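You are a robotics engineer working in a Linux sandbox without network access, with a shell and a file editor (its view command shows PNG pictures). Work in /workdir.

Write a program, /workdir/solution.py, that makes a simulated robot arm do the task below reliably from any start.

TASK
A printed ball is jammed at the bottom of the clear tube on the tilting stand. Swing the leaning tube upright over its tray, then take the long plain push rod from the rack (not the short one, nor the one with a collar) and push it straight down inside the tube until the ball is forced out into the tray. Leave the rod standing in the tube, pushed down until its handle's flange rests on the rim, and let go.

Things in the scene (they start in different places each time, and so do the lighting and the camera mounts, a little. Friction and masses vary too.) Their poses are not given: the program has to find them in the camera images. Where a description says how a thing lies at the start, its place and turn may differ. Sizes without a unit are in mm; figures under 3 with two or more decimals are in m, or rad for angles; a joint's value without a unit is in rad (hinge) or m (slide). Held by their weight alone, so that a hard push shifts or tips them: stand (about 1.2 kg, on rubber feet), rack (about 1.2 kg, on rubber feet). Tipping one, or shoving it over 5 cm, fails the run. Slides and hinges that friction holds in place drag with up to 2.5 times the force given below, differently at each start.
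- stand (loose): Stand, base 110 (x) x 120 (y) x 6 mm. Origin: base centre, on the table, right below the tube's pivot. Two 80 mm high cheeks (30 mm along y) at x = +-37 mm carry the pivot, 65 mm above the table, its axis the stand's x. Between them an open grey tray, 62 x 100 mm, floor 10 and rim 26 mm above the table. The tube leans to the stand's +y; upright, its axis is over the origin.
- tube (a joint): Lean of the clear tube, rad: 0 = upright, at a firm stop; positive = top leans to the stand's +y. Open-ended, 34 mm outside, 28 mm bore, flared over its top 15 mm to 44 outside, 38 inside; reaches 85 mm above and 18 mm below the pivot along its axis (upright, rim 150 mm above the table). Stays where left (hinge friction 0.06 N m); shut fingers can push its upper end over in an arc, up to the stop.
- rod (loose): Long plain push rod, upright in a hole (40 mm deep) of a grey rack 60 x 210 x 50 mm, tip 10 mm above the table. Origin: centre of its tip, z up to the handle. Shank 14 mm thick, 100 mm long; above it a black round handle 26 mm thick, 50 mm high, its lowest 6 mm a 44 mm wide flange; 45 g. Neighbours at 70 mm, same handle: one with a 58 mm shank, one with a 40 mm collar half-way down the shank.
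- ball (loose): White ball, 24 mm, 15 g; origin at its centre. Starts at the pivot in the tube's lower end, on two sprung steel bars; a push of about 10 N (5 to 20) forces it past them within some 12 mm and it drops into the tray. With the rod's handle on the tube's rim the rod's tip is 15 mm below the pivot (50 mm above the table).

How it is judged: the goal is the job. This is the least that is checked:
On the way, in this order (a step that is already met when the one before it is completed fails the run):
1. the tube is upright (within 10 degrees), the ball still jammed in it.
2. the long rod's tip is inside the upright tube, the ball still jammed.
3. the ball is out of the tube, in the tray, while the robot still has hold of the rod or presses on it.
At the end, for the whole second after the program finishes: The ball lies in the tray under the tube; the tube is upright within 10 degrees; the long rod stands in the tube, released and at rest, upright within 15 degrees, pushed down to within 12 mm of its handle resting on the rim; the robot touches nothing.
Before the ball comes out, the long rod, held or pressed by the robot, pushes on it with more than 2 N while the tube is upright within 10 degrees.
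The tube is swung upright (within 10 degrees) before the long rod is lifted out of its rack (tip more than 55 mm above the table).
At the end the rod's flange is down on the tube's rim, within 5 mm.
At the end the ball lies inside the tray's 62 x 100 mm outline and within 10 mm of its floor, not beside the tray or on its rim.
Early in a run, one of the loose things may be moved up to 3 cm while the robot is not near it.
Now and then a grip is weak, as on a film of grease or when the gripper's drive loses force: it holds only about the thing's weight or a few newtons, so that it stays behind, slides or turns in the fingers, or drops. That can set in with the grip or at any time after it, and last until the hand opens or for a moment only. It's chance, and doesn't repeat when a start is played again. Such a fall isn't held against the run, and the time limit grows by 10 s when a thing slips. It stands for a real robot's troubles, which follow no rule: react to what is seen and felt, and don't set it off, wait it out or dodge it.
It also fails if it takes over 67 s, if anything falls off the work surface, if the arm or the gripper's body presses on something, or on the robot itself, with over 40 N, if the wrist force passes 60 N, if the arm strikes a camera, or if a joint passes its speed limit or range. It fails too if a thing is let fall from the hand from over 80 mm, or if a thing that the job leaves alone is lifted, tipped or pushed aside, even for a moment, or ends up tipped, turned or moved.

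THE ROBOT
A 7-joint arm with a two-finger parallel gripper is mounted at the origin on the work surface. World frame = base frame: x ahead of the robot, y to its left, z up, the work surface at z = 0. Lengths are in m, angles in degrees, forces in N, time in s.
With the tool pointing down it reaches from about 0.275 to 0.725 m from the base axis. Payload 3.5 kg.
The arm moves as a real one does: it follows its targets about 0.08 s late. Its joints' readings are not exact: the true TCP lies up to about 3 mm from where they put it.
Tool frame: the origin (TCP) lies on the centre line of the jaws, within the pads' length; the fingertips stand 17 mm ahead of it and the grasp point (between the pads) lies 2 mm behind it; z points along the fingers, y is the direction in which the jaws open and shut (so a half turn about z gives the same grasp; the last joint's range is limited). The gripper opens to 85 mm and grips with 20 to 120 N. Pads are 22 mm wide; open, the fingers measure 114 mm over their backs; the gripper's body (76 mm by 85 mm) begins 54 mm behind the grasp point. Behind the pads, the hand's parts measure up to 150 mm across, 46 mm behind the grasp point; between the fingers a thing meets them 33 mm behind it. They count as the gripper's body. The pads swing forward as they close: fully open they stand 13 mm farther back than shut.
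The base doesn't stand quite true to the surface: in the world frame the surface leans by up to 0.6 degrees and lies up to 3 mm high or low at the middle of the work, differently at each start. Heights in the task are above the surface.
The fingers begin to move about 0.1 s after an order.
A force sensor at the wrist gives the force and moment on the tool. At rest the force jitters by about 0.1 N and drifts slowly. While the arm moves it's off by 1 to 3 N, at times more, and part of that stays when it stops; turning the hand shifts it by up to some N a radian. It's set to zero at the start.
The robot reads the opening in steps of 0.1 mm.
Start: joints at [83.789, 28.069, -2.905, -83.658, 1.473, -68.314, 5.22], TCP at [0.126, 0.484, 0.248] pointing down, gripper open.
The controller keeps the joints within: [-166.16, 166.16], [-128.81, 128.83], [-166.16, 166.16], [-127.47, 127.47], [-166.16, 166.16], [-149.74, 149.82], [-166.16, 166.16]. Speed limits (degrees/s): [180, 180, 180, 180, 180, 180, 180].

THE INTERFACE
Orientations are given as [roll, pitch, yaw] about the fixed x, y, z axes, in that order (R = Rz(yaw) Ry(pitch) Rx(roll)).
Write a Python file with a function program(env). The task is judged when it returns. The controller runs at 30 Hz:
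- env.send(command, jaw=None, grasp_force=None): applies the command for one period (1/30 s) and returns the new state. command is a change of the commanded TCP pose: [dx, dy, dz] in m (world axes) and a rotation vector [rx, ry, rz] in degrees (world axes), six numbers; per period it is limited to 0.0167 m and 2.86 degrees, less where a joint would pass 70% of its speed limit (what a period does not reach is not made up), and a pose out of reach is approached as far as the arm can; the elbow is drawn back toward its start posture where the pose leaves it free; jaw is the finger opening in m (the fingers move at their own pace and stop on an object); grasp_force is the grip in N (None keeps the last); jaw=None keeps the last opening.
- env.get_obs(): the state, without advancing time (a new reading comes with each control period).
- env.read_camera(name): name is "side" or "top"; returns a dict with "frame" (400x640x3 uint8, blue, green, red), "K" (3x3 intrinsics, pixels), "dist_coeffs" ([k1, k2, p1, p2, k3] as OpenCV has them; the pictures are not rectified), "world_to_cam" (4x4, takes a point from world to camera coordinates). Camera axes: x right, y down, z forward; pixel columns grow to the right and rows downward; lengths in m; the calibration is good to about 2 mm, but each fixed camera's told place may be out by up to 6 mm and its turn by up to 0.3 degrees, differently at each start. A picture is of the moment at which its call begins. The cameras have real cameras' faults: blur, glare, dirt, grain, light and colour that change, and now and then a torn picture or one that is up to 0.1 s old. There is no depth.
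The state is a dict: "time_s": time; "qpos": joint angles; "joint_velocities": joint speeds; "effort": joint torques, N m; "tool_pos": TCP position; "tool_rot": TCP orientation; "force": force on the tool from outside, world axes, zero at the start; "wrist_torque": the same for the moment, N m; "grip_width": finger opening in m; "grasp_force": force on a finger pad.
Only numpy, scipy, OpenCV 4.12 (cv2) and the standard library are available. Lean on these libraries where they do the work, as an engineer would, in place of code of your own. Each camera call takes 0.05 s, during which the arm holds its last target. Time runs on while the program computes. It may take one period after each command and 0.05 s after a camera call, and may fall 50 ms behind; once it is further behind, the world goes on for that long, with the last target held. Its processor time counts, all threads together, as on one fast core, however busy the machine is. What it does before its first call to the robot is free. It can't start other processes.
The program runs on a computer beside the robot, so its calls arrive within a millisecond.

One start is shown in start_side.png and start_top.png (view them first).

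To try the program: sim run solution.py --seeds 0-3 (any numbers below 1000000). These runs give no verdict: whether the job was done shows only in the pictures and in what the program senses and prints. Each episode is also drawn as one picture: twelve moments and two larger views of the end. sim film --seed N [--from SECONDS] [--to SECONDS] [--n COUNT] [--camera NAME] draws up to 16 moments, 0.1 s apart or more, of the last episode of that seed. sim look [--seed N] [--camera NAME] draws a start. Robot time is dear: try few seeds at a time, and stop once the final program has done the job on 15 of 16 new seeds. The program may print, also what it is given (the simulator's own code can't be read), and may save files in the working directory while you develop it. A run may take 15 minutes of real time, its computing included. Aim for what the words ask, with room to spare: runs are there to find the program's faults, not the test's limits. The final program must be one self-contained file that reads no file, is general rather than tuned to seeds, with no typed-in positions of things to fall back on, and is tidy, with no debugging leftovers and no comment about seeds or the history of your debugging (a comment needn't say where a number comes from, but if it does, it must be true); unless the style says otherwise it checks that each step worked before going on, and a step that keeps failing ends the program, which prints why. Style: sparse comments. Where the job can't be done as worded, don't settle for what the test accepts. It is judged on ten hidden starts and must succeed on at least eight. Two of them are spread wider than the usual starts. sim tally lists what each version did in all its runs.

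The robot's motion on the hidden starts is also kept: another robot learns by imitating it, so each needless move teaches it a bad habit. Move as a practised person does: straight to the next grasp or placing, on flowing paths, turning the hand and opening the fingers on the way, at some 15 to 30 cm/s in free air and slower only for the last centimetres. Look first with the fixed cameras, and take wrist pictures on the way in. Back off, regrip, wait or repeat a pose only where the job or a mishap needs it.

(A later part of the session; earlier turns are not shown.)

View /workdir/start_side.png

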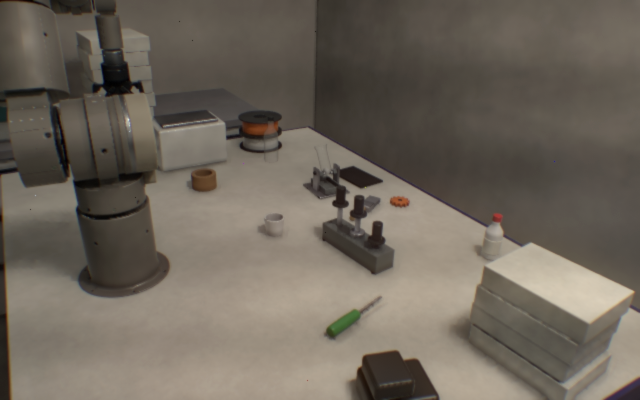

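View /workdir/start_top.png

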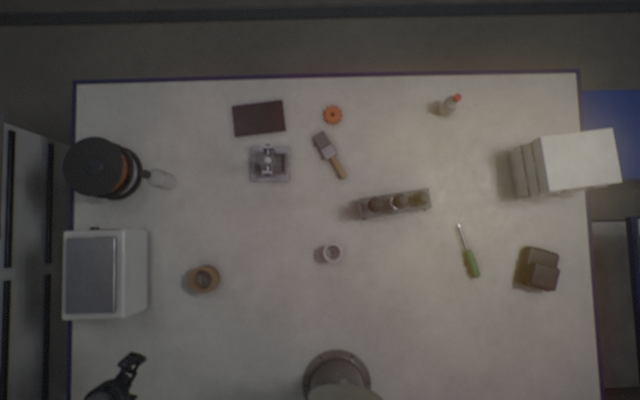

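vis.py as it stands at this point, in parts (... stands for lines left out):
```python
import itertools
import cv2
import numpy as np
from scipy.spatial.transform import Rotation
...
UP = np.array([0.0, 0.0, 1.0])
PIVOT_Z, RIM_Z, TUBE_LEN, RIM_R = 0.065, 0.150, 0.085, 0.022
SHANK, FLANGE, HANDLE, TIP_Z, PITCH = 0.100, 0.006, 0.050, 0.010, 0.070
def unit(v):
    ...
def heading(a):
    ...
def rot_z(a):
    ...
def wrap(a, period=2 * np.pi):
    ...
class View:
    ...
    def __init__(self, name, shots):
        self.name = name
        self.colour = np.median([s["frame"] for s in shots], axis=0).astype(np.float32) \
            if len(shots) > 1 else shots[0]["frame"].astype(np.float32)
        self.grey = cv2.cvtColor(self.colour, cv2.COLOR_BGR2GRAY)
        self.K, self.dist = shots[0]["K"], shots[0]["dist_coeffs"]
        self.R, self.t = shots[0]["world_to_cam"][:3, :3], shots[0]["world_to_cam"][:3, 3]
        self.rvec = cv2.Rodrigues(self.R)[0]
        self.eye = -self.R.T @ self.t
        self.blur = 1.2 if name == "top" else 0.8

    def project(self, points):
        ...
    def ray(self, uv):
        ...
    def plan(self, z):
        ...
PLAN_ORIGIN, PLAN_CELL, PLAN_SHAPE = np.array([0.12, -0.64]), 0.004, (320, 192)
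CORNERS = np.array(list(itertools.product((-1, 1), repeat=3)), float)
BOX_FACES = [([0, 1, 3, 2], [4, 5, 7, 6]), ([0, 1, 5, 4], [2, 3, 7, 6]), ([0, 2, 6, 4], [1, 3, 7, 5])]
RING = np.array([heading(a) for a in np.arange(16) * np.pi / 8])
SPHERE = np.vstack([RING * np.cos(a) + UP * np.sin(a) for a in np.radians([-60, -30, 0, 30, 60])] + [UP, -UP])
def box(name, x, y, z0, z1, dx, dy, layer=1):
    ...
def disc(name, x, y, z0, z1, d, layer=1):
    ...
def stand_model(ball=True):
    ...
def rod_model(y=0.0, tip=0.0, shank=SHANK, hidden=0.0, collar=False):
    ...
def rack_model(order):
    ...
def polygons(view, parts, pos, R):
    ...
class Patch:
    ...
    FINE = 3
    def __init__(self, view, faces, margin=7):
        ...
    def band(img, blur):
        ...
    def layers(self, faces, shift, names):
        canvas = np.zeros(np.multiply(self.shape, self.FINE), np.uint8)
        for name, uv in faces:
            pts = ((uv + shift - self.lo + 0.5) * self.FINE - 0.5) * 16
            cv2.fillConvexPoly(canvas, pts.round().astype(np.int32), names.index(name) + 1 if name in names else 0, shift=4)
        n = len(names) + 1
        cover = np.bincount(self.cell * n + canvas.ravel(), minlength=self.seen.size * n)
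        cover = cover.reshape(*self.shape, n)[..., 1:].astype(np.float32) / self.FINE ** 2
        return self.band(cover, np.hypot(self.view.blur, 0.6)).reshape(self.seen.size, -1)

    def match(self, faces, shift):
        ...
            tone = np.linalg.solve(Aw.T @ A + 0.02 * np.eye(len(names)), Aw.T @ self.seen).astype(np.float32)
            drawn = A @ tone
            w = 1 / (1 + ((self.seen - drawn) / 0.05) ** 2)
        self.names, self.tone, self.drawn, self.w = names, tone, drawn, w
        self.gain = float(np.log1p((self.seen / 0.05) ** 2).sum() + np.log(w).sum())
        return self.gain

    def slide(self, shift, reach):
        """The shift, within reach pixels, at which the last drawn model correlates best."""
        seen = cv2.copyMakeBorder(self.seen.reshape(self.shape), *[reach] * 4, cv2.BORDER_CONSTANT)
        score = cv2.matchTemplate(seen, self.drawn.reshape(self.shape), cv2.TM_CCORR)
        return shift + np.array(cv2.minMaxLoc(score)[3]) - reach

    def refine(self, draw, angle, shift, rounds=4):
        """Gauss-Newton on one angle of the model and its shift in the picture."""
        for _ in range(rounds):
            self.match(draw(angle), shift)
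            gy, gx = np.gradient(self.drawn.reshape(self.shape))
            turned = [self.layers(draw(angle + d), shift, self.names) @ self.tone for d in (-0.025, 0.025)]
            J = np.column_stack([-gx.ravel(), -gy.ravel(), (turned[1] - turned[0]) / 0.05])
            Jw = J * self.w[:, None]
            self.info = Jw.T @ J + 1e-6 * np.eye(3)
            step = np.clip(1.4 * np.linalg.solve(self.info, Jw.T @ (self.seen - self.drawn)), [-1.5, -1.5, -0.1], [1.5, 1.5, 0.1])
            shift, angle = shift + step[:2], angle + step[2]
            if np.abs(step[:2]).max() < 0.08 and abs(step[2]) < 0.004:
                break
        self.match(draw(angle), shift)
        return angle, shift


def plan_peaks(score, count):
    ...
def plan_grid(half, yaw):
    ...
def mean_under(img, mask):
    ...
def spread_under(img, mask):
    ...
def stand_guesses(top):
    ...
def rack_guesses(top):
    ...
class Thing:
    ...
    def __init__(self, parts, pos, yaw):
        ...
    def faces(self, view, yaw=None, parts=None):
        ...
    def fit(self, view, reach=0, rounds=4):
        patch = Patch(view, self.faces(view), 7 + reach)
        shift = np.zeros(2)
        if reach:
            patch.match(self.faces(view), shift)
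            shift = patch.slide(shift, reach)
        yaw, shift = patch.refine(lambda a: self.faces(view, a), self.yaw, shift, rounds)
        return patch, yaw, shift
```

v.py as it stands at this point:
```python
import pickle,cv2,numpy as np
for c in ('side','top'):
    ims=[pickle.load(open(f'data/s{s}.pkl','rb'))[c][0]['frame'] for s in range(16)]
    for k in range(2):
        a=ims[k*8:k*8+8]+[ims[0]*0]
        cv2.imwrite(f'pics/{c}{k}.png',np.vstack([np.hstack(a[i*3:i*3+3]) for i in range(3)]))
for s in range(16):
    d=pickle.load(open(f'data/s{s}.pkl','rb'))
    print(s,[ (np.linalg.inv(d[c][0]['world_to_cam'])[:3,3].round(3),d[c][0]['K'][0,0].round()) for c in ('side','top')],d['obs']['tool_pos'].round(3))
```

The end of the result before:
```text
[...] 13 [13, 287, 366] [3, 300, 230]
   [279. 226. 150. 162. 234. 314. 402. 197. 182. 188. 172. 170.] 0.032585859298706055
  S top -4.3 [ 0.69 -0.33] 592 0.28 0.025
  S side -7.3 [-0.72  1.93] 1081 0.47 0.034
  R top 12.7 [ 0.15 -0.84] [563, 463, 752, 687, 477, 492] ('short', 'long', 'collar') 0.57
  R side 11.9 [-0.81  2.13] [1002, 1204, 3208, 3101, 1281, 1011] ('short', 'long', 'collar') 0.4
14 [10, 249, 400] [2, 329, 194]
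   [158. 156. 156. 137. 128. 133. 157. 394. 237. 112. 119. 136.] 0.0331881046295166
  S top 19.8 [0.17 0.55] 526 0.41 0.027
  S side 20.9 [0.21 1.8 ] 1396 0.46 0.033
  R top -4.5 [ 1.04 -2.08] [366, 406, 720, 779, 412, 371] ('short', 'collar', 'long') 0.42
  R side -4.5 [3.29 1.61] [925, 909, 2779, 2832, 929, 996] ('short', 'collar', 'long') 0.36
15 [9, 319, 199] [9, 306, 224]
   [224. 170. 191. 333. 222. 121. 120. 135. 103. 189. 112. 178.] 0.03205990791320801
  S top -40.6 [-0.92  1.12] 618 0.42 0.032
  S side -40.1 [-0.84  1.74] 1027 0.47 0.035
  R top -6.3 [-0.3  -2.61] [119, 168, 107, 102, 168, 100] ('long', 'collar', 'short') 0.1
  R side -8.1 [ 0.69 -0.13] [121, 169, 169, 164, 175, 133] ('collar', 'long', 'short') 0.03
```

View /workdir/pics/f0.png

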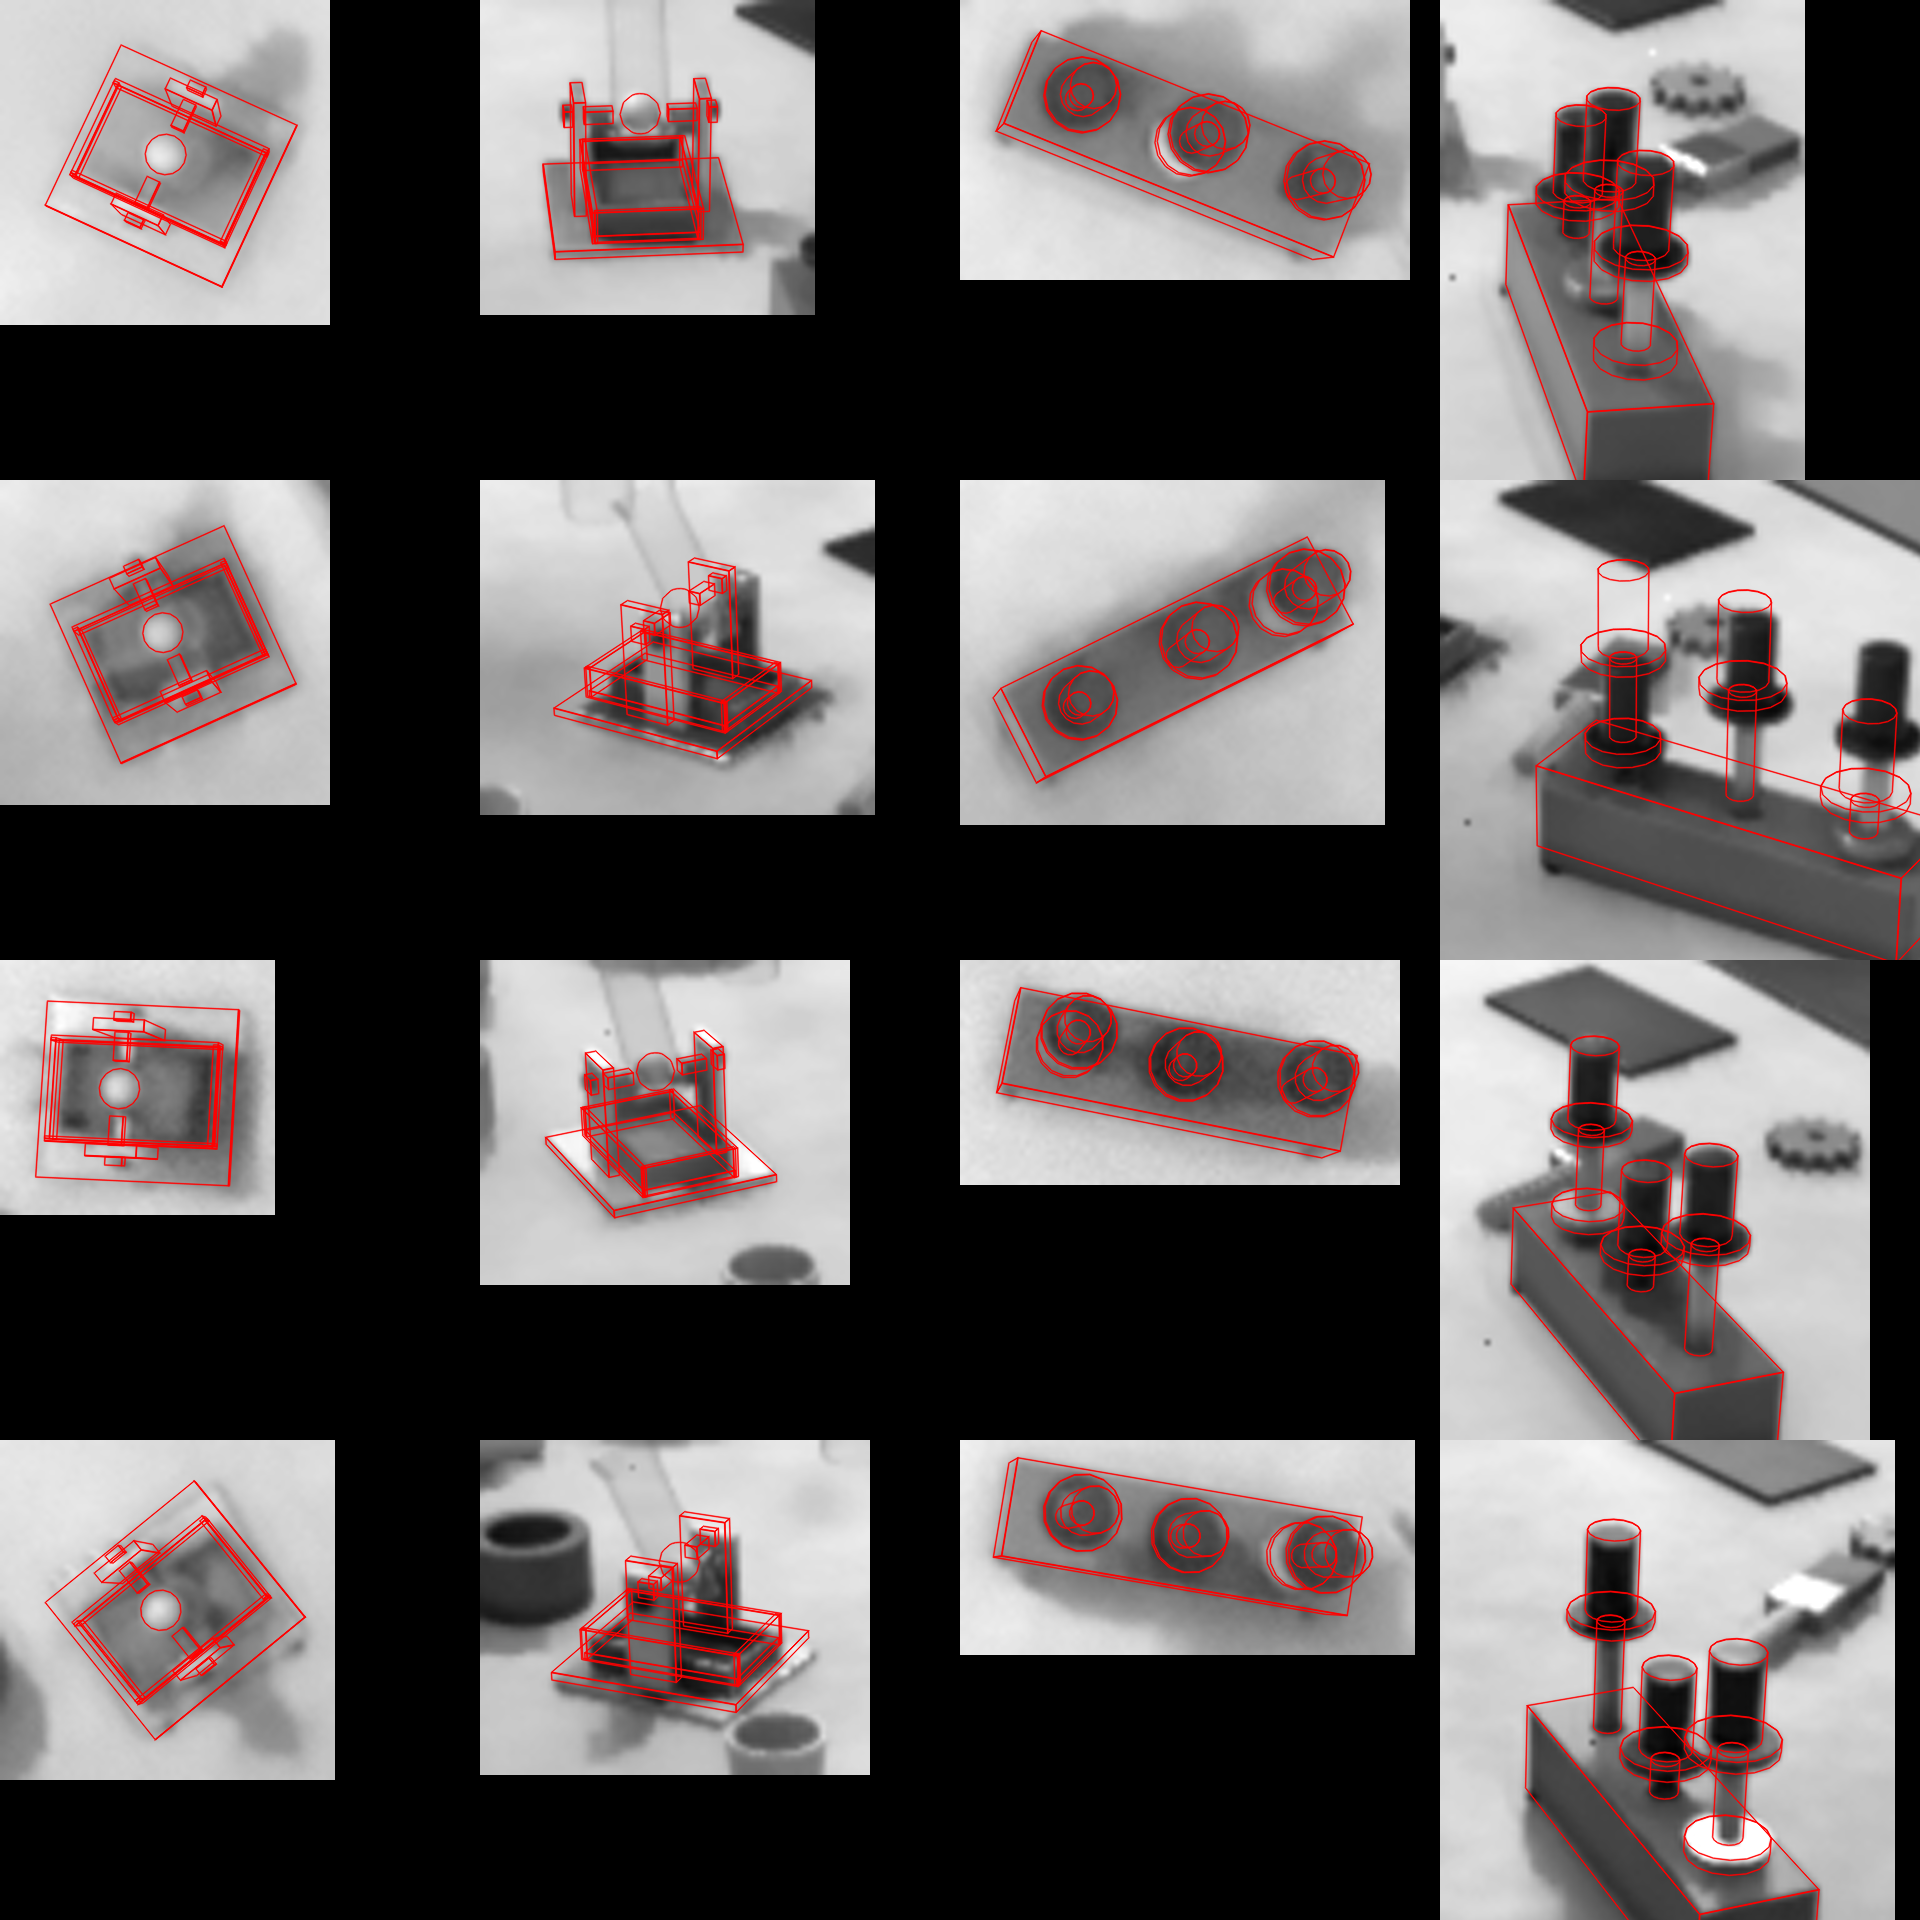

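```bash
cd /workdir; python3 - <<'E'
s=open('vis.py').read()
a=s.index("    def slide(");b=s.index("    def refine(")
s=s[:a]+'''    def slide(self, faces, reach):
        """The shift, within reach pixels, at which the model explains most."""
        A = self.layers(faces, 0, sorted({f[0] for f in faces}))
        seen = cv2.copyMakeBorder(np.tanh(self.seen / 0.15).reshape(self.shape), *[reach] * 4, cv2.BORDER_CONSTANT)
        b = np.dstack([cv2.matchTemplate(seen, a.reshape(self.shape), cv2.TM_CCORR) for a in A.T.copy()])
        score = ((b @ np.linalg.inv(A.T @ A + 0.2 * np.eye(A.shape[1]))) * b).sum(2)
        return np.array(cv2.minMaxLoc(score)[3], float) - reach

'''+s[b:]
s=s.replace('''        shift = np.zeros(2)
        if reach:
            patch.match(self.faces(view), shift)
            shift = patch.slide(shift, reach)
''','''        shift = patch.slide(self.faces(view), reach)
''')
open('vis.py','w').write(s)
E
cat > t2.py <<'E'
import pickle,time
from vis import *
import vis
from scipy.optimize import minimize
KINDS=list(itertools.permutations(('long','short','collar')))
truth=['lcs','cls','lsc','csl','lcs','scl','slc','cls','csl','scl','scl','lcs','csl','slc','scl','scl']
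N=dict(l='long',c='collar',s='short')
fits=[]
for s in range(16):
    d=pickle.load(open(f'data/s{s}.pkl','rb')); top=View('top',d['top'][:3]); side=View('side',d['side'][:3]); t0=time.time()
    a=stand_guesses(top); b=rack_guesses(top)
    S=Thing(stand_model(),a[0],0); P=Patch(top,S.faces(top,.78)); ys=np.radians(np.arange(-90,90,15)); g=[P.match(S.faces(top,y),0) for y in ys]; S.yaw=ys[np.argmax(g)]
    R=Thing(rack_model([N[c] for c in truth[s]]),*b[0])
    o=''
    for T in(S,R):
      for v,r in((top,4),(side,8)):
        P,y,sh=T.fit(v,r,6); T.yaw=y; o+=' | %6.1f %s %.2f'%(np.degrees(y),sh.round(1),P.gain/np.log1p((P.seen/.05)**2).sum())
        fits.append((s,'SR'[T is R],v,T,P,y,sh))
    print(s,o)
def stand(q):
    ct,wx,wy,wt,pw,bx,bd,b0,pin=q*1e-3
    parts = [box("base", 0, 0, b0, 0.006, 0.110, 0.120, -1), box("floor", 0, 0, 0.006, 0.010, 2*wx,2*wy, 0)]
    for s in (-1, 1):
        parts += [box("cheek", s * 0.037, 0, 0.006, 0.080, ct, 0.030),
                  box("wall", s * wx, 0, 0.006, 0.026, wt, 2*wy+wt),
                  box("wall", 0, s * wy, 0.006, 0.026, 2*wx, wt),
                  box("pin", s * (.034+pin)/2, 0, .065-pw/2, .065+pw/2, .034-pin, pw),
                  box("bolt", s * bx, 0, .065-bd/2, .065+bd/2, 0.005, bd)]
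    return parts+[("ball", "ball", 1, SPHERE * 0.012 + UP * PIVOT_Z)]
def rack(q,order):
    cz,ch,cd,r0,fd,hd=q*1e-3
    parts = [box("rack", 0, 0, r0, 0.050, 0.060, 0.210, 0)]
    for y,k in zip((-.07,0,.07),order):
        neck=.068 if k=='s' else .11
        parts += [disc("flange", 0, y, neck, neck + FLANGE, fd), disc("handle", 0, y, neck + FLANGE, neck + HANDLE, hd)]
        if k=='c': parts+=[disc("collar", 0, y, cz-ch/2,cz+ch/2, cd), disc("shank", 0, y, cz+ch/2, neck, 0.014)]
        else: parts+=[disc("shank" if k=='l' else 'stub', 0, y, .05, neck, 0.014)]
    return parts
def tot(kind,q):
    return sum(P.match(T.faces(v,y,stand(q) if k=='S' else rack(q,truth[s])),sh)*(2 if v.name=='top' else 1) for s,k,v,T,P,y,sh in fits if k==kind)
for kind,q in(('S',np.array([7,31,50,3,8,43,10,1,16.])),('R',np.array([60,8,40,1,44,26.]))):
    best=tot(kind,q);print(best)
    for st in(2,2,1,1,.5):
        for i in range(len(q)):
            for d in(-st,st):
                while True:
                    q2=q.copy();q2[i]+=d;t=tot(kind,q2)
                    if t>best:best,q=t,q2
                    else:break
    print(kind,q,best)
for k in 'SR':
  for vn in('top','side'): print(k,vn,np.median([f[6] for f in fits if f[1]==k and f[2].name==vn],0))
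for b in(.5,.7,.9,1.1,1.3,1.5):
    for f in fits:f[2].blur=b
    print(b,[round(sum(P.match(T.faces(v,y),sh) for s,k,v,T,P,y,sh in fits if v.name==n)) for n in('top','side')])
E
export OMP_NUM_THREADS=1 OPENBLAS_NUM_THREADS=1; python3 t2.py
```

View /workdir/pics/rk1.png

```text
0  |  -25.4 [0.7 0.4] 0.40 |  -24.9 [-1.2  2. ] 0.33 |  -22.4 [-1.1  1.2] 0.51 |  -22.9 [-3.4  1.8] 0.29
1  |   23.1 [ 1.  -0.1] 0.34 |   23.0 [5.  3.1] 0.32 |   25.3 [-0.5  0.9] 0.63 |   25.3 [3.9 4. ] 0.38
2  |   -1.1 [-0.2  0.5] 0.30 |   -2.6 [-1.2 -0.3] 0.34 |  -10.4 [-0.8 -0.3] 0.62 |  -10.8 [-1.8 -1.2] 0.28
3  |   36.2 [ 1.3 -0.3] 0.24 |   33.5 [0.9 3.2] 0.25 |   -8.4 [-2.7 -2.6] 0.48 |   -9.4 [0.3 0.2] 0.35
4  |  -15.2 [-0.4 -0.3] 0.41 |  -15.0 [-0.8  0.1] 0.42 |   -7.2 [0.9 2.8] 0.50 |   -7.0 [-1.4  1.1] 0.36
5  |  -23.9 [0.5 0.7] 0.40 |  -23.1 [-0.6  0. ] 0.16 |  -25.3 [-1.5 -0. ] 0.54 |  -25.4 [-0.7  0.1] 0.21
6  |    9.6 [ 0.7 -0. ] 0.36 |    7.7 [ 1.5 -1.6] 0.29 |   34.1 [0.5 2.4] 0.38 |   33.8 [-2.  -1.4] 0.43
7  |  -43.0 [1.4 1.1] 0.38 |  -43.9 [-2.3  0. ] 0.27 |  -19.3 [-1.4 -3.1] 0.50 |  -19.9 [-0.3 -1.3] 0.31
8  |   -2.4 [-0.  -0.4] 0.37 |   -4.0 [0.4 2.3] 0.45 |   -0.8 [1.  3.2] 0.33 |   -1.2 [-1.8  3.9] 0.45
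9  |   18.2 [0.7 0. ] 0.34 |   17.8 [-3.6  2.2] 0.30 |  -38.5 [-2.9  0.4] 0.39 |  -38.6 [-6.2  0.7] 0.32
10  |  -44.4 [-0.7  0.1] 0.30 |  -43.4 [-2.1 -2. ] 0.20 |   -4.6 [-0.7  0.6] 0.54 |   -5.0 [-2.8 -2.3] 0.20
11  |  -50.8 [-0.2 -0.3] 0.41 |  -50.8 [ 1.9 -0.8] 0.46 |  -14.7 [1.4 1.6] 0.49 |  -14.2 [ 1.5 -0.3] 0.34
12  |  -28.8 [-0.4  0.6] 0.50 |  -27.4 [-4.3  0.8] 0.25 |  -16.8 [ 3.1 -2. ] 0.24 |  -16.3 [0.6 1.1] 0.38
13  |   -6.2 [ 1.7 -0.2] 0.37 |   -7.6 [-0.8  2.1] 0.44 |   12.8 [ 0.2 -0.8] 0.55 |   12.0 [-0.8  2.1] 0.40
14  |   19.7 [0.1 0.5] 0.35 |   21.1 [0.2 2. ] 0.43 |   -4.4 [ 1.1 -2.1] 0.42 |   -4.5 [3.3 1.6] 0.36
15  |  -40.7 [-1.   1.1] 0.42 |  -40.0 [-1.   2.1] 0.42 |   -9.4 [ 3.8 -3.1] 0.28 |   -9.4 [5.1 4.8] 0.32
31238.6494140625
S [ 4.5 31.  51.  -1.5 18.  43.5  8.5 -1.  16. ] 32695.805419921875
57366.63122558594
R [63.   3.5 37.   1.  42.  23.5] 60401.80749511719
S top [0.27095251 0.08844279]
S side [-0.78767832  1.42322014]
R top [-0.17019873  0.18553779]
R side [-0.74205166  0.89657916]
0.5 [18397, 48646]
0.7 [18989, 49652]
0.9 [19367, 50013]
1.1 [19436, 49538]
1.3 [19182, 48296]
1.5 [18674, 46558]
```

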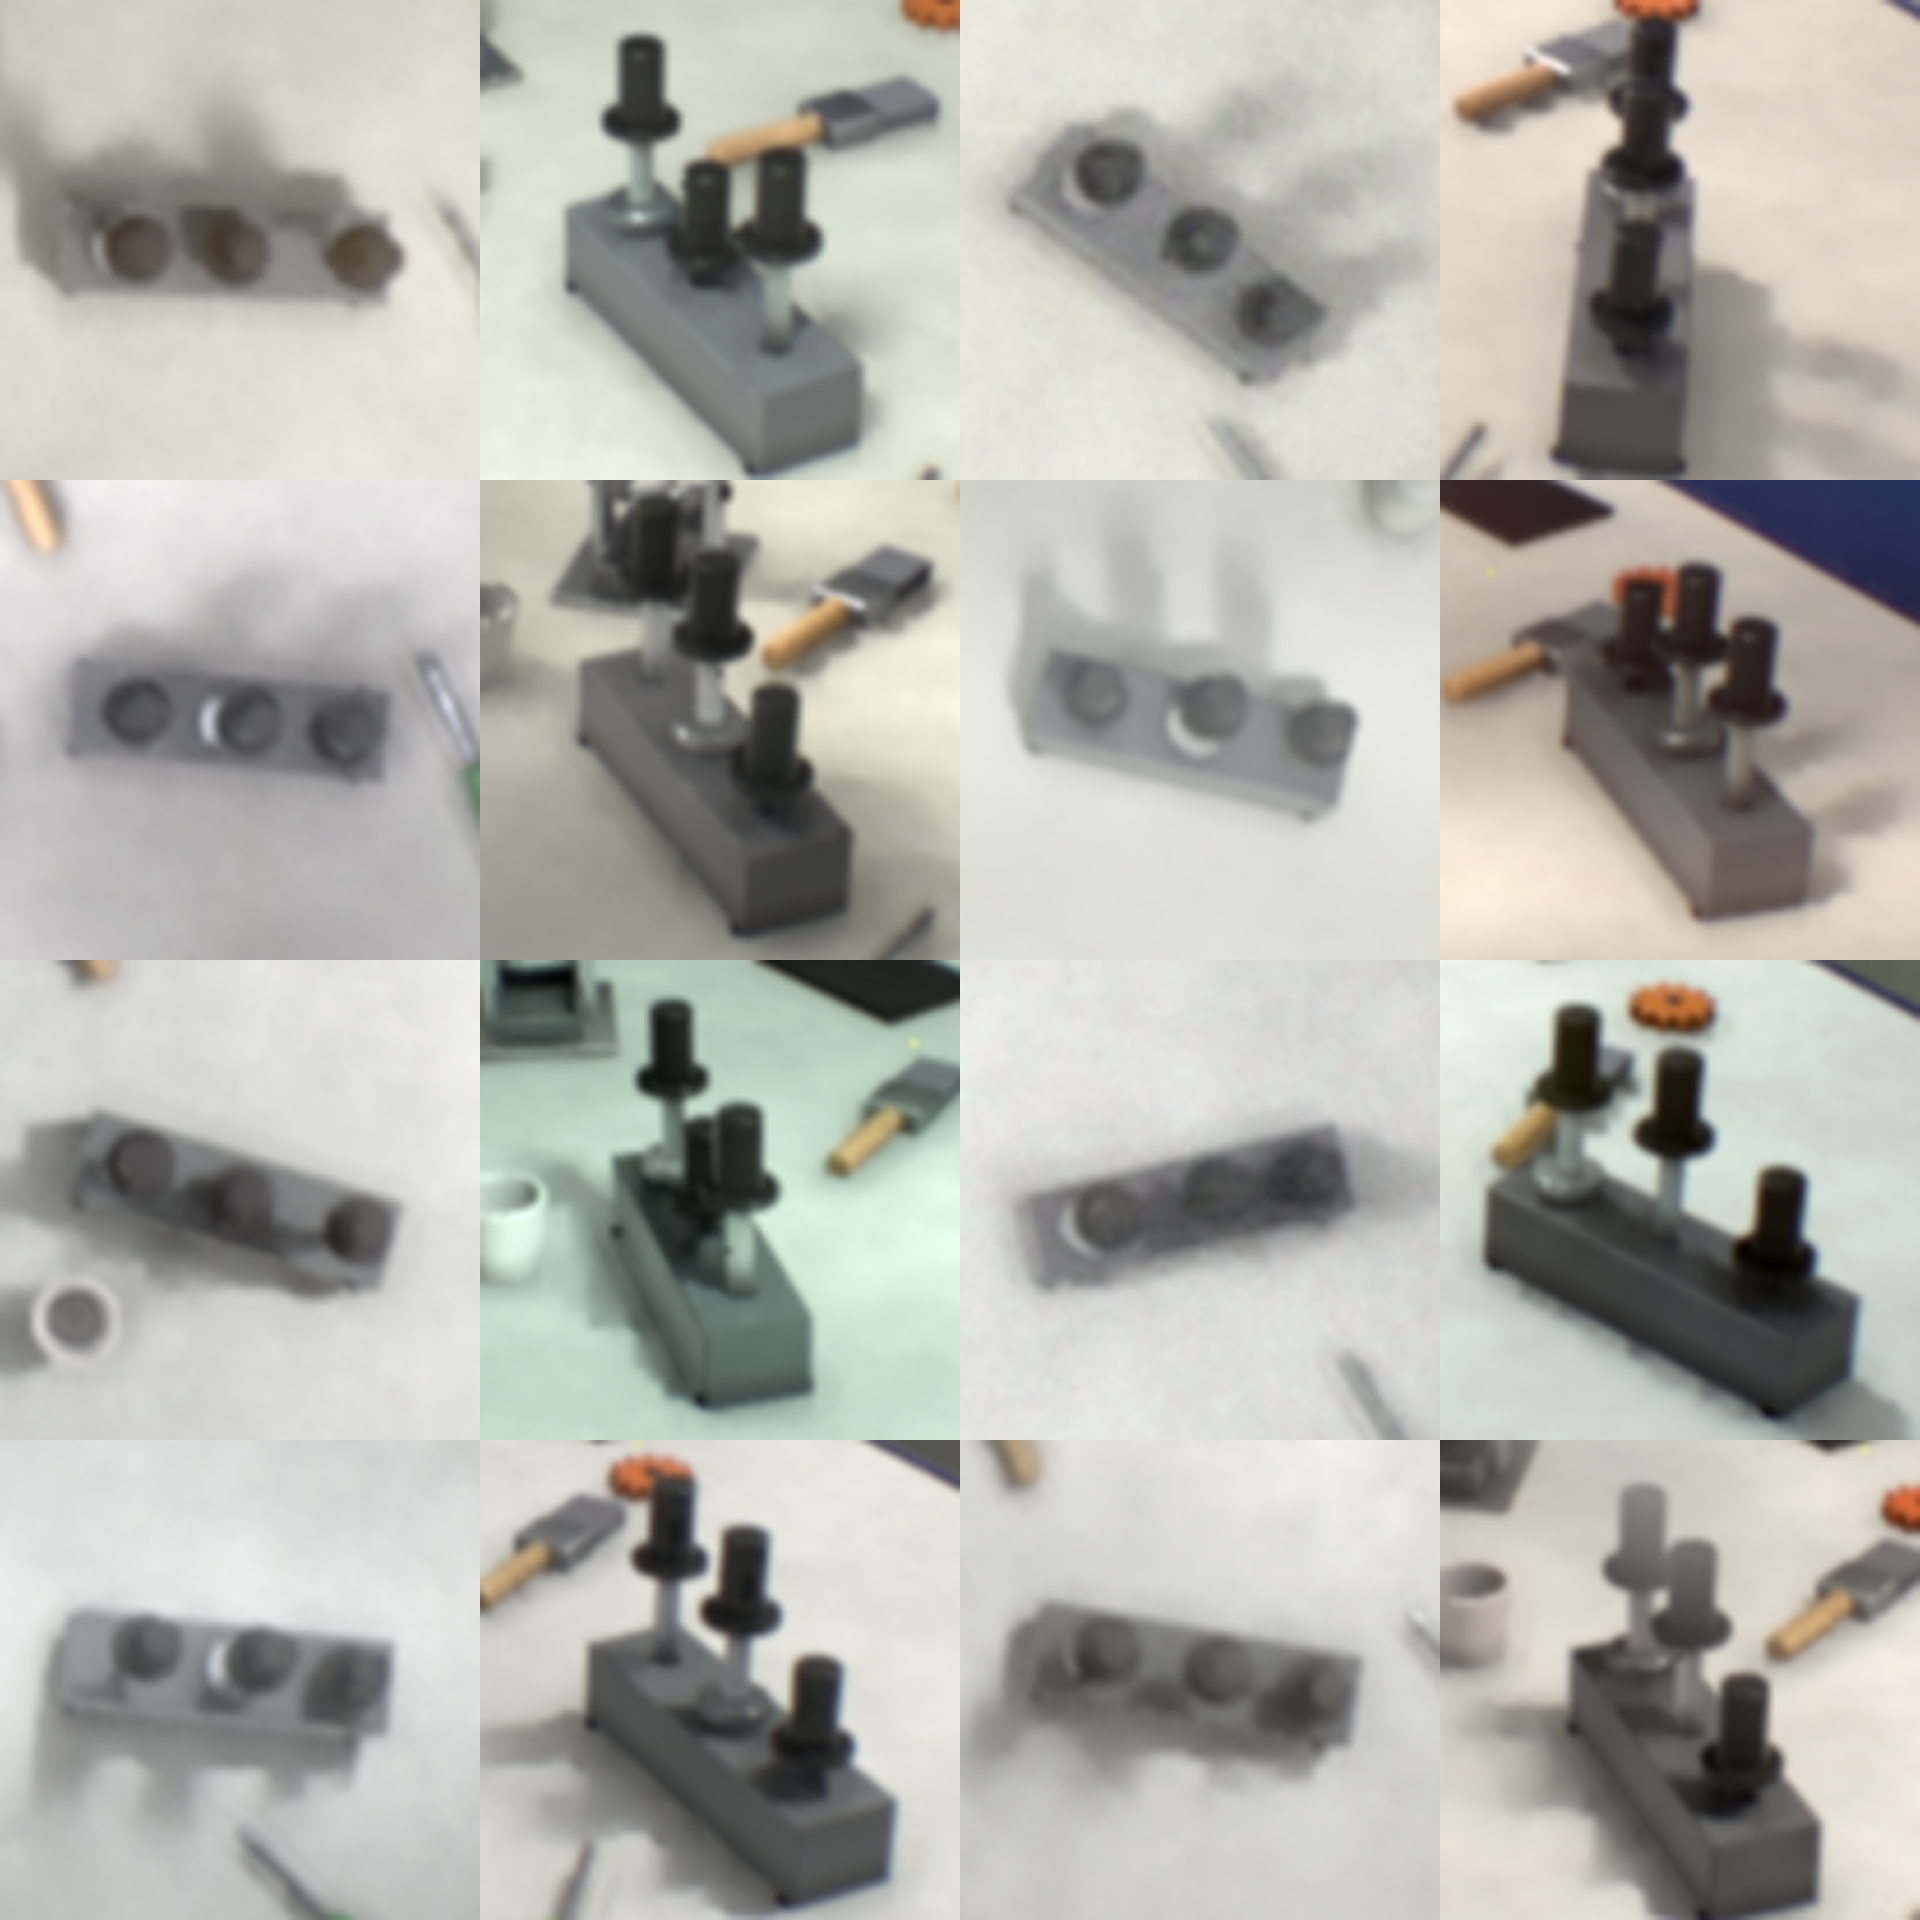

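```bash
cd /workdir; python3 - <<'E'
s=open('vis.py').read()
s=s.replace('''            pts = ((uv + shift - self.lo + 0.5) * self.FINE - 0.5) * 16
''','''            pts = (uv + shift - self.lo + 0.5) * self.FINE - 0.5
            pts = 16 * (pts - np.clip(pts - pts.mean(0), -0.45, 0.45))
''').replace('1.2 if name == "top" else 0.8','1.1 if name == "top" else 0.9')
open('vis.py','w').write(s)
s=open('t2.py').read()
s=s.replace("'cls','csl','scl','scl','lcs','csl','slc','scl','scl']","'cls','lsc','slc','scl','lcs','lsc','slc','scl','slc']")
s=s[:s.index("for b in(.5")]
s+='''
pickle.dump((fits,truth),open('data/fits.pkl','wb'))
'''
open('t2.py','w').write(s)
E
export OMP_NUM_THREADS=1 OPENBLAS_NUM_THREADS=1; python3 t2.py | tail -9
cat > t3.py <<'E'
import pickle
from vis import *
fits,truth=pickle.load(open('data/fits.pkl','rb'))
def rack(order,cz=.062,ch=.006):
    parts = [box("rack", 0, 0, .001, 0.050, 0.060, 0.210, 0)]
    for i,(y,k) in enumerate(zip((-.07,0,.07),order)):
        neck=.068 if k=='s' else .11
        parts += [disc("flange", 0, y, neck, neck + FLANGE, .044), disc("handle", 0, y, neck + FLANGE, neck + HANDLE, .026)]
        if k=='c': parts+=[disc("collar%d"%i, 0, y, cz-ch/2,cz+ch/2, .04), disc("shank", 0, y, cz+ch/2, neck, 0.014)]
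        else: parts+=[disc("shank" if k=='l' else 'stub', 0, y, .05, neck, 0.014)]
    return parts
for s,k,v,T,P,y,sh in fits:
    if k!='R':continue
    t=truth[s]; sw=t.translate(str.maketrans('lc','cl'))
    g=[];e=[]
    for o in(t,sw):
        g.append(P.match(T.faces(v,y,rack(o)),sh)); e.append(((P.seen-P.drawn)**2).sum())
    f=T.faces(v,y,rack(t.replace('l','c'))); P.match(f,sh); A=P.layers(f,sh,P.names); C=np.linalg.inv(A.T@A+.02*np.eye(A.shape[1])); tone=C@A.T@P.seen
    o=[]
    for i in(t.index('c'),t.index('l')):
        c=np.zeros(len(tone)); c[P.names.index('collar%dz'%i)]=1; c[P.names.index('rackz')]=-1
        o.append('%6.2f (t %5.2f)'%(c@tone,c@tone/np.sqrt(c@C@c)))
    print(s,v.name.ljust(4),'dg %6.1f de %6.2f'%(g[0]-g[1],e[1]-e[0]),*o,'rack %.2f'%tone[P.names.index('rackz')])
E
python3 t3.py
```

```text
15  |  -40.1 [-0.8  1.1] 0.46 |  -39.8 [-1.  2.] 0.42 |   -9.4 [ 3.9 -3.2] 0.31 |   -9.2 [5.2 4.9] 0.34
31976.2919921875
S [ 5.5 30.5 50.  -2.  19.5 43.5  9.  -1.  17. ] 33299.63220214844
59622.17529296875
R [57.  13.5 39.5  0.5 43.  24.5] 61327.87109375
S top [0.18949618 0.12949912]
S side [-0.79362662  1.40067179]
R top [-0.16490279  0.18963935]
R side [-0.69305713  0.80942631]
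0 top  dg  151.2 de   1.29   0.59 (t  0.86)   0.01 (t  0.01) rack -0.15
0 side dg  -49.1 de  -0.29   0.12 (t  0.33)   0.06 (t  0.20) rack -0.39
1 top  dg   78.0 de   0.38   0.27 (t  0.62)  -0.02 (t -0.03) rack -0.22
1 side dg  118.1 de   1.47  -0.04 (t -0.13)   0.02 (t  0.06) rack -0.48
2 top  dg    8.2 de   0.04   0.17 (t  0.19)  -0.02 (t -0.03) rack -0.35
2 side dg   50.2 de   1.93   0.53 (t  1.53)  -0.05 (t -0.17) rack -0.33
3 top  dg   78.1 de   0.49   0.32 (t  0.65)   0.01 (t  0.01) rack -0.18
3 side dg  689.6 de  33.10   1.47 (t  5.01)   0.04 (t  0.12) rack -0.11
4 top  dg  208.5 de   1.74   0.64 (t  1.27)  -0.03 (t -0.07) rack -0.15
4 side dg  -10.8 de   0.07   0.13 (t  0.40)   0.03 (t  0.09) rack -0.45
5 top  dg   99.4 de   0.55   0.40 (t  0.68)   0.08 (t  0.09) rack -0.21
5 side dg  -25.7 de  -0.30   0.08 (t  0.20)  -0.00 (t -0.01) rack -0.38
6 top  dg   31.8 de   0.19   0.38 (t  0.28)   0.02 (t  0.03) rack -0.20
6 side dg  109.7 de   1.55   0.15 (t  0.48)   0.06 (t  0.21) rack -0.49
7 top  dg   57.4 de   0.27   0.38 (t  0.44)  -0.05 (t -0.04) rack -0.27
7 side dg  130.3 de   1.04   0.32 (t  1.08)   0.00 (t  0.01) rack -0.40
8 top  dg   27.3 de   0.16   0.44 (t  0.38)  -0.03 (t -0.07) rack -0.17
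8 side dg  -41.4 de  -0.58  -0.00 (t -0.00)  -0.02 (t -0.07) rack -0.43
9 top  dg   77.5 de   0.36   0.31 (t  0.58)   0.02 (t  0.04) rack -0.14
9 side dg    1.9 de  -0.00   0.26 (t  0.13)   0.14 (t  0.26) rack -0.32
10 top  dg  143.3 de   1.67   1.05 (t  1.02)   0.10 (t  0.05) rack -0.19
10 side dg   15.4 de   0.34   0.01 (t  0.04)   0.05 (t  0.14) rack -0.37
11 top  dg  117.3 de   0.60   0.37 (t  0.78)   0.00 (t  0.01) rack -0.20
11 side dg  -47.0 de  -0.28   0.10 (t  0.33)   0.01 (t  0.03) rack -0.43
12 top  dg   -6.8 de  -0.01  -0.29 (t -0.06)   0.06 (t  0.05) rack -0.17
12 side dg  -62.0 de  -0.26   0.27 (t  0.64)  -0.10 (t -0.34) rack -0.55
13 top  dg   80.4 de   0.49   0.44 (t  0.63)  -0.02 (t -0.04) rack -0.25
13 side dg  106.7 de   1.37   0.27 (t  0.84)   0.09 (t  0.29) rack -0.43
14 top  dg   49.9 de   0.42   0.32 (t  0.70)   0.02 (t  0.03) rack -0.19
14 side dg   61.2 de   0.46  -0.01 (t -0.02)   0.03 (t  0.11) rack -0.46
15 top  dg   12.6 de   0.06   0.41 (t  0.21)   0.00 (t  0.00) rack -0.18
15 side dg    5.2 de   0.40   0.05 (t  0.15)  -0.01 (t -0.02) rack -0.45
```

```bash
cd /workdir; cat > t4.py <<'E'
import pickle
from vis import *
fits,truth=pickle.load(open('data/fits.pkl','rb'))
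rows={'c':[],'l':[]}
for s,k,v,T,P,y,sh in fits:
    if k!='R' or v.name!='side':continue
    for c in 'cl':
        p=T.pos+rot_z(y)@[0,(truth[s].index(c)-1)*.07,.05]
        r=unit(np.cross(p-v.eye,UP))
        u,z=np.meshgrid(np.arange(-40,40)*.00075,np.arange(60,-40,-1)*.00075)
        uv=(v.project(p+u[...,None]*r+z[...,None]*UP)+sh).astype(np.float32)
        im=cv2.remap(v.grey,uv,None,cv2.INTER_CUBIC)/np.percentile(v.grey[P.lo[1]:P.lo[1]+P.shape[0],P.lo[0]:P.lo[0]+P.shape[1]],85)
        rows[c].append(im)
o=[]
for c in 'cl':
    a=rows[c]+[np.median(rows[c],0),np.mean(rows[c],0)]
    o+=[np.hstack(a[:9]),np.hstack(a[9:])]
cv2.imwrite('pics/col.png',cv2.resize(np.clip(np.vstack(o)*280,0,255).astype(np.uint8),None,fx=2.5,fy=2.5,interpolation=cv2.INTER_CUBIC))
E
python3 t4.py
```

View /workdir/pics/col.png

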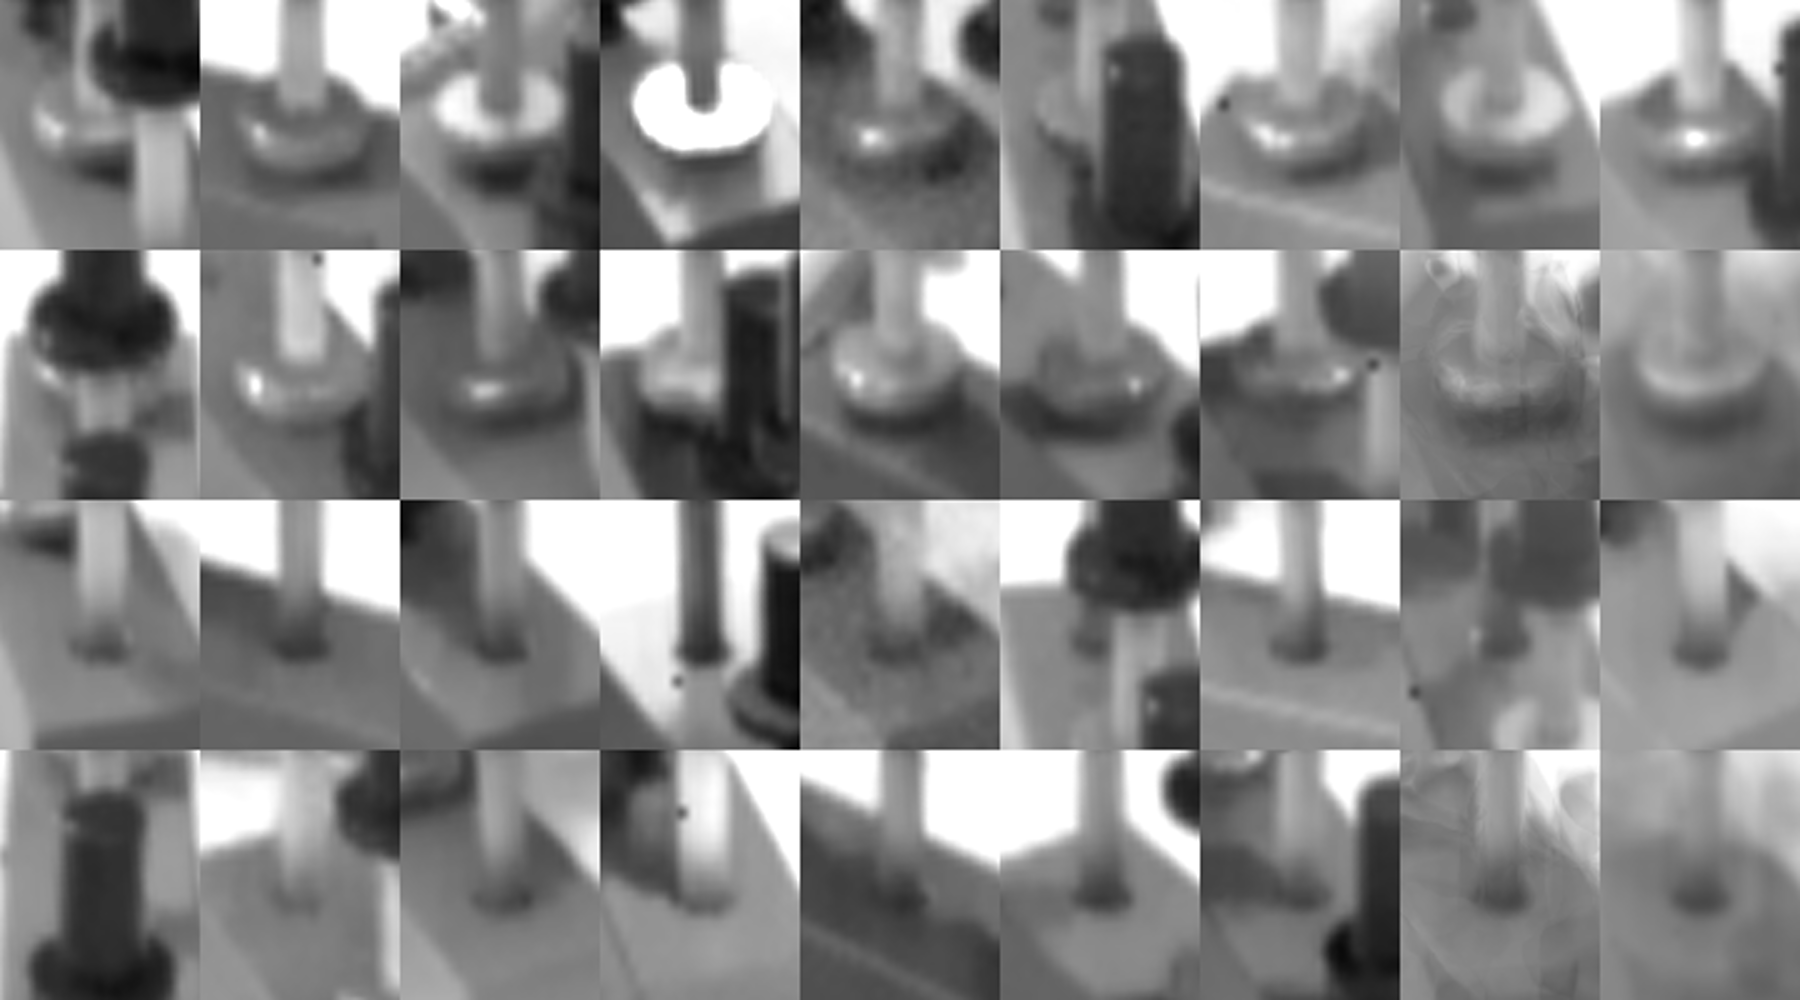

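```bash
cd /workdir; cat > t3.py <<'E'
import pickle
from vis import *
fits,truth=pickle.load(open('data/fits.pkl','rb'))
def rack(order,cz=.060,ch=.008):
    parts = [box("rack", 0, 0, .001, 0.050, 0.060, 0.210, 0)]
    for i,(y,k) in enumerate(zip((-.07,0,.07),order)):
        neck=.068 if k=='s' else .11
        parts += [disc("flange", 0, y, neck, neck + FLANGE, .044), disc("handle", 0, y, neck + FLANGE, neck + HANDLE, .026)]
        if k=='c': parts+=[disc("shade%d"%i, 0, y, .05,.05, .042),disc("collar%d"%i, 0, y, cz-ch/2,cz+ch/2, .04), disc("shank", 0, y, cz+ch/2, neck, 0.014)]
        else: parts+=[disc("shank" if k=='l' else 'stub', 0, y, .05, neck, 0.014)]
    return parts
for cz,ch in((.06,.008),(.061,.006),(.059,.008)):
  tot={}
  for s,k,v,T,P,y,sh in fits:
    if k!='R':continue
    t=truth[s]
    f=T.faces(v,y,rack(t.replace('l','c'),cz,ch)); P.match(f,sh); A=P.layers(f,sh,P.names); n=P.names
    pat=[]
    for i in(t.index('c'),t.index('l')):
        cols=[n.index(x%i) for x in('collar%dz','collar%d','shade%dz')]
        pat.append((cols,A[:,cols]@([.4,.3,-.0] if v.name=='top' else [.1,.2,-.15])))
    B=A.copy()
    for cols,_ in pat: B[:,n.index('rackz')]+=A[:,cols].sum(1); B[:,cols]=0
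    B=np.column_stack([B]+[p for _,p in pat]); C=np.linalg.inv(B.T@B+.02*np.eye(B.shape[1])); tone=C@B.T@P.seen
    tt=tone[-2:]/np.sqrt(np.diag(C)[-2:])
    tot.setdefault(s,[]).append(tt)
  print(cz,ch)
  for s in tot: print(s,np.round(tot[s],2).ravel(),round(float(np.sum(tot[s],0)@[1,-1]),2))
E
python3 t3.py
cat > t5.py <<'E'
import pickle
from vis import *
fits,truth=pickle.load(open('data/fits.pkl','rb'))
leans=np.radians(np.arange(-56,57,2))
def edge_score(v,pos,yaw,sh):
    g=cv2.GaussianBlur(np.log(v.grey+5),(0,0),.6)
    out=[]
    for a in leans:
        ax=rot_z(yaw)@[0,np.sin(a),np.cos(a)]; s=np.linspace(.028,.085,20); r=np.interp(s,[.07,.085],[.0165,.0215])
        c=pos+UP*PIVOT_Z+s[:,None]*ax; n=unit(np.cross(ax,c[10]-v.eye)); px=np.linalg.norm(c[10]-v.eye)/v.K[0,0]
        off=np.array([-1.7,0,1.7])*px
        p=c[None,None]+(np.array([-1,1])[:,None,None]*(r[None,None]+off[None,:,None]))[...,None]*n
        uv=(v.project(p)+sh).astype(np.float32); I=cv2.remap(g,uv.reshape(6,-1,2),None,cv2.INTER_CUBIC).reshape(2,3,-1)
        ridge=np.tanh(((I[:,0]+I[:,2])/2-I[:,1])/.04)
        out.append(ridge.mean())
    return np.array(out)
for s,k,v,T,P,y,sh in fits:
    if k!='S':continue
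    e=edge_score(v,T.pos,y,sh); h=len(e)//2
    print(s,v.name.ljust(4),'%4.0f'%np.degrees(y),'pos %3.0f %.2f  neg %3.0f %.2f zero %.2f'%(np.degrees(leans[h+8+e[h+8:].argmax()]),e[h+8:].max(),np.degrees(leans[e[:h-7].argmax()]),e[:h-7].max(),e[h]))
E
python3 t5.py
```

```text
0.06 0.008
0 [ 1.13  0.05  0.34 -0.11] 1.52
1 [ 0.62 -0.03  0.54 -0.22] 1.41
2 [ 0.15 -0.07  0.8  -0.33] 1.36
3 [ 0.68  0.01  1.18 -0.81] 2.66
4 [ 1.11 -0.05  0.6  -0.2 ] 1.96
5 [ 0.71  0.13 -0.03 -0.06] 0.61
6 [ 0.41  0.03  0.67 -0.15] 1.2
7 [ 0.47 -0.06  0.52 -0.11] 1.17
8 [ 0.22 -0.02  0.38 -0.22] 0.84
9 [0.41 0.05 0.3  0.2 ] 0.47
10 [ 1.19  0.11  0.53 -0.03] 1.63
11 [ 0.69 -0.02  0.56 -0.18] 1.46
12 [-0.08  0.12  0.75 -0.51] 1.06
13 [ 0.65 -0.07  0.68  0.03] 1.37
14 [ 0.55 -0.05  0.25 -0.31] 1.17
15 [ 0.2   0.02 -0.01 -0.25] 0.42
0.061 0.006
0 [ 1.13  0.05  0.56 -0.06] 1.7
1 [ 0.62 -0.03  0.53 -0.21] 1.39
2 [ 0.15 -0.07  1.16 -0.3 ] 1.68
3 [ 0.69  0.01  2.2  -0.66] 3.53
4 [ 1.15 -0.05  0.7  -0.15] 2.05
5 [ 0.72  0.13  0.13 -0.09] 0.8
6 [ 0.42  0.03  0.87 -0.12] 1.38
7 [ 0.48 -0.06  0.74 -0.08] 1.36
8 [ 0.24 -0.03  0.59 -0.18] 1.04
9 [0.42 0.04 0.34 0.14] 0.58
10 [ 1.2   0.12  0.55 -0.  ] 1.64
11 [ 0.7  -0.02  0.65 -0.14] 1.51
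12 [-0.06  0.13  0.84 -0.46] 1.1
13 [ 0.66 -0.07  0.86  0.04] 1.55
14 [ 0.57 -0.05  0.41 -0.25] 1.29
15 [ 0.2   0.02  0.16 -0.25] 0.6
0.059 0.008
0 [ 1.12  0.05  0.22 -0.12] 1.41
1 [ 0.61 -0.03  0.5  -0.22] 1.36
2 [ 0.15 -0.07  0.61 -0.32] 1.15
3 [ 0.67  0.01  0.64 -0.86] 2.17
4 [ 1.1  -0.05  0.51 -0.22] 1.88
5 [ 0.7   0.13 -0.1  -0.04] 0.51
6 [ 0.41  0.03  0.51 -0.16] 1.05
7 [ 0.47 -0.07  0.39 -0.11] 1.03
8 [ 0.22 -0.02  0.23 -0.21] 0.67
9 [0.39 0.04 0.26 0.22] 0.39
10 [ 1.18  0.11  0.48 -0.04] 1.58
11 [ 0.68 -0.02  0.47 -0.18] 1.35
12 [-0.08  0.12  0.65 -0.49] 0.95
13 [ 0.65 -0.07  0.55  0.02] 1.26
14 [ 0.53 -0.05  0.13 -0.33] 1.05
15 [ 0.2   0.02 -0.09 -0.23] 0.31
0 top   -25 pos  36 0.06  neg -46 0.38 zero 0.25
0 side  -25 pos  30 0.81  neg -56 0.22 zero 0.28
1 top    23 pos  56 0.19  neg -56 0.28 zero 0.38
1 side   24 pos  30 0.79  neg -34 0.23 zero -0.11
2 top    -2 pos  30 0.50  neg -56 0.58 zero 0.49
2 side   -3 pos  36 0.82  neg -52 0.60 zero -0.18
3 top    37 pos  26 0.41  neg -56 0.19 zero 0.22
3 side   33 pos  28 0.71  neg -32 0.15 zero -0.10
4 top   -16 pos  40 0.31  neg -52 0.04 zero -0.07
4 side  -15 pos  30 0.70  neg -56 0.48 zero 0.26
5 top   -24 pos  22 0.08  neg -46 0.26 zero 0.27
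5 side  -23 pos  18 0.13  neg -56 0.46 zero 0.28
6 top    10 pos  40 -0.05  neg -56 0.33 zero -0.09
6 side    6 pos  46 0.74  neg -36 0.28 zero -0.22
7 top   -43 pos  36 0.18  neg -18 0.64 zero 0.51
7 side  -44 pos  28 0.59  neg -54 0.48 zero -0.14
8 top    -3 pos  52 0.14  neg -16 0.58 zero 0.44
8 side   -4 pos  40 0.89  neg -46 0.37 zero -0.27
9 top    18 pos  40 0.35  neg -34 0.18 zero 0.23
9 side   18 pos  36 0.80  neg -36 0.27 zero 0.09
10 top   -44 pos  26 0.07  neg -16 0.58 zero -0.34
10 side  -43 pos  38 0.75  neg -54 0.43 zero -0.27
11 top   -51 pos  16 0.01  neg -16 0.76 zero 0.60
11 side  -50 pos  26 0.84  neg -52 0.46 zero -0.22
12 top   -28 pos  54 0.28  neg -20 0.94 zero 0.23
12 side  -27 pos  56 0.52  neg -54 0.75 zero 0.38
13 top    -6 pos  24 0.47  neg -16 0.42 zero 0.18
13 side   -8 pos  24 0.75  neg -52 0.60 zero -0.48
14 top    20 pos  44 0.33  neg -16 0.37 zero 0.56
14 side   22 pos  36 0.79  neg -32 0.16 zero 0.20
15 top   -40 pos  40 0.46  neg -56 0.03 zero 0.10
15 side  -40 pos  34 0.67  neg -56 0.51 zero -0.31
```

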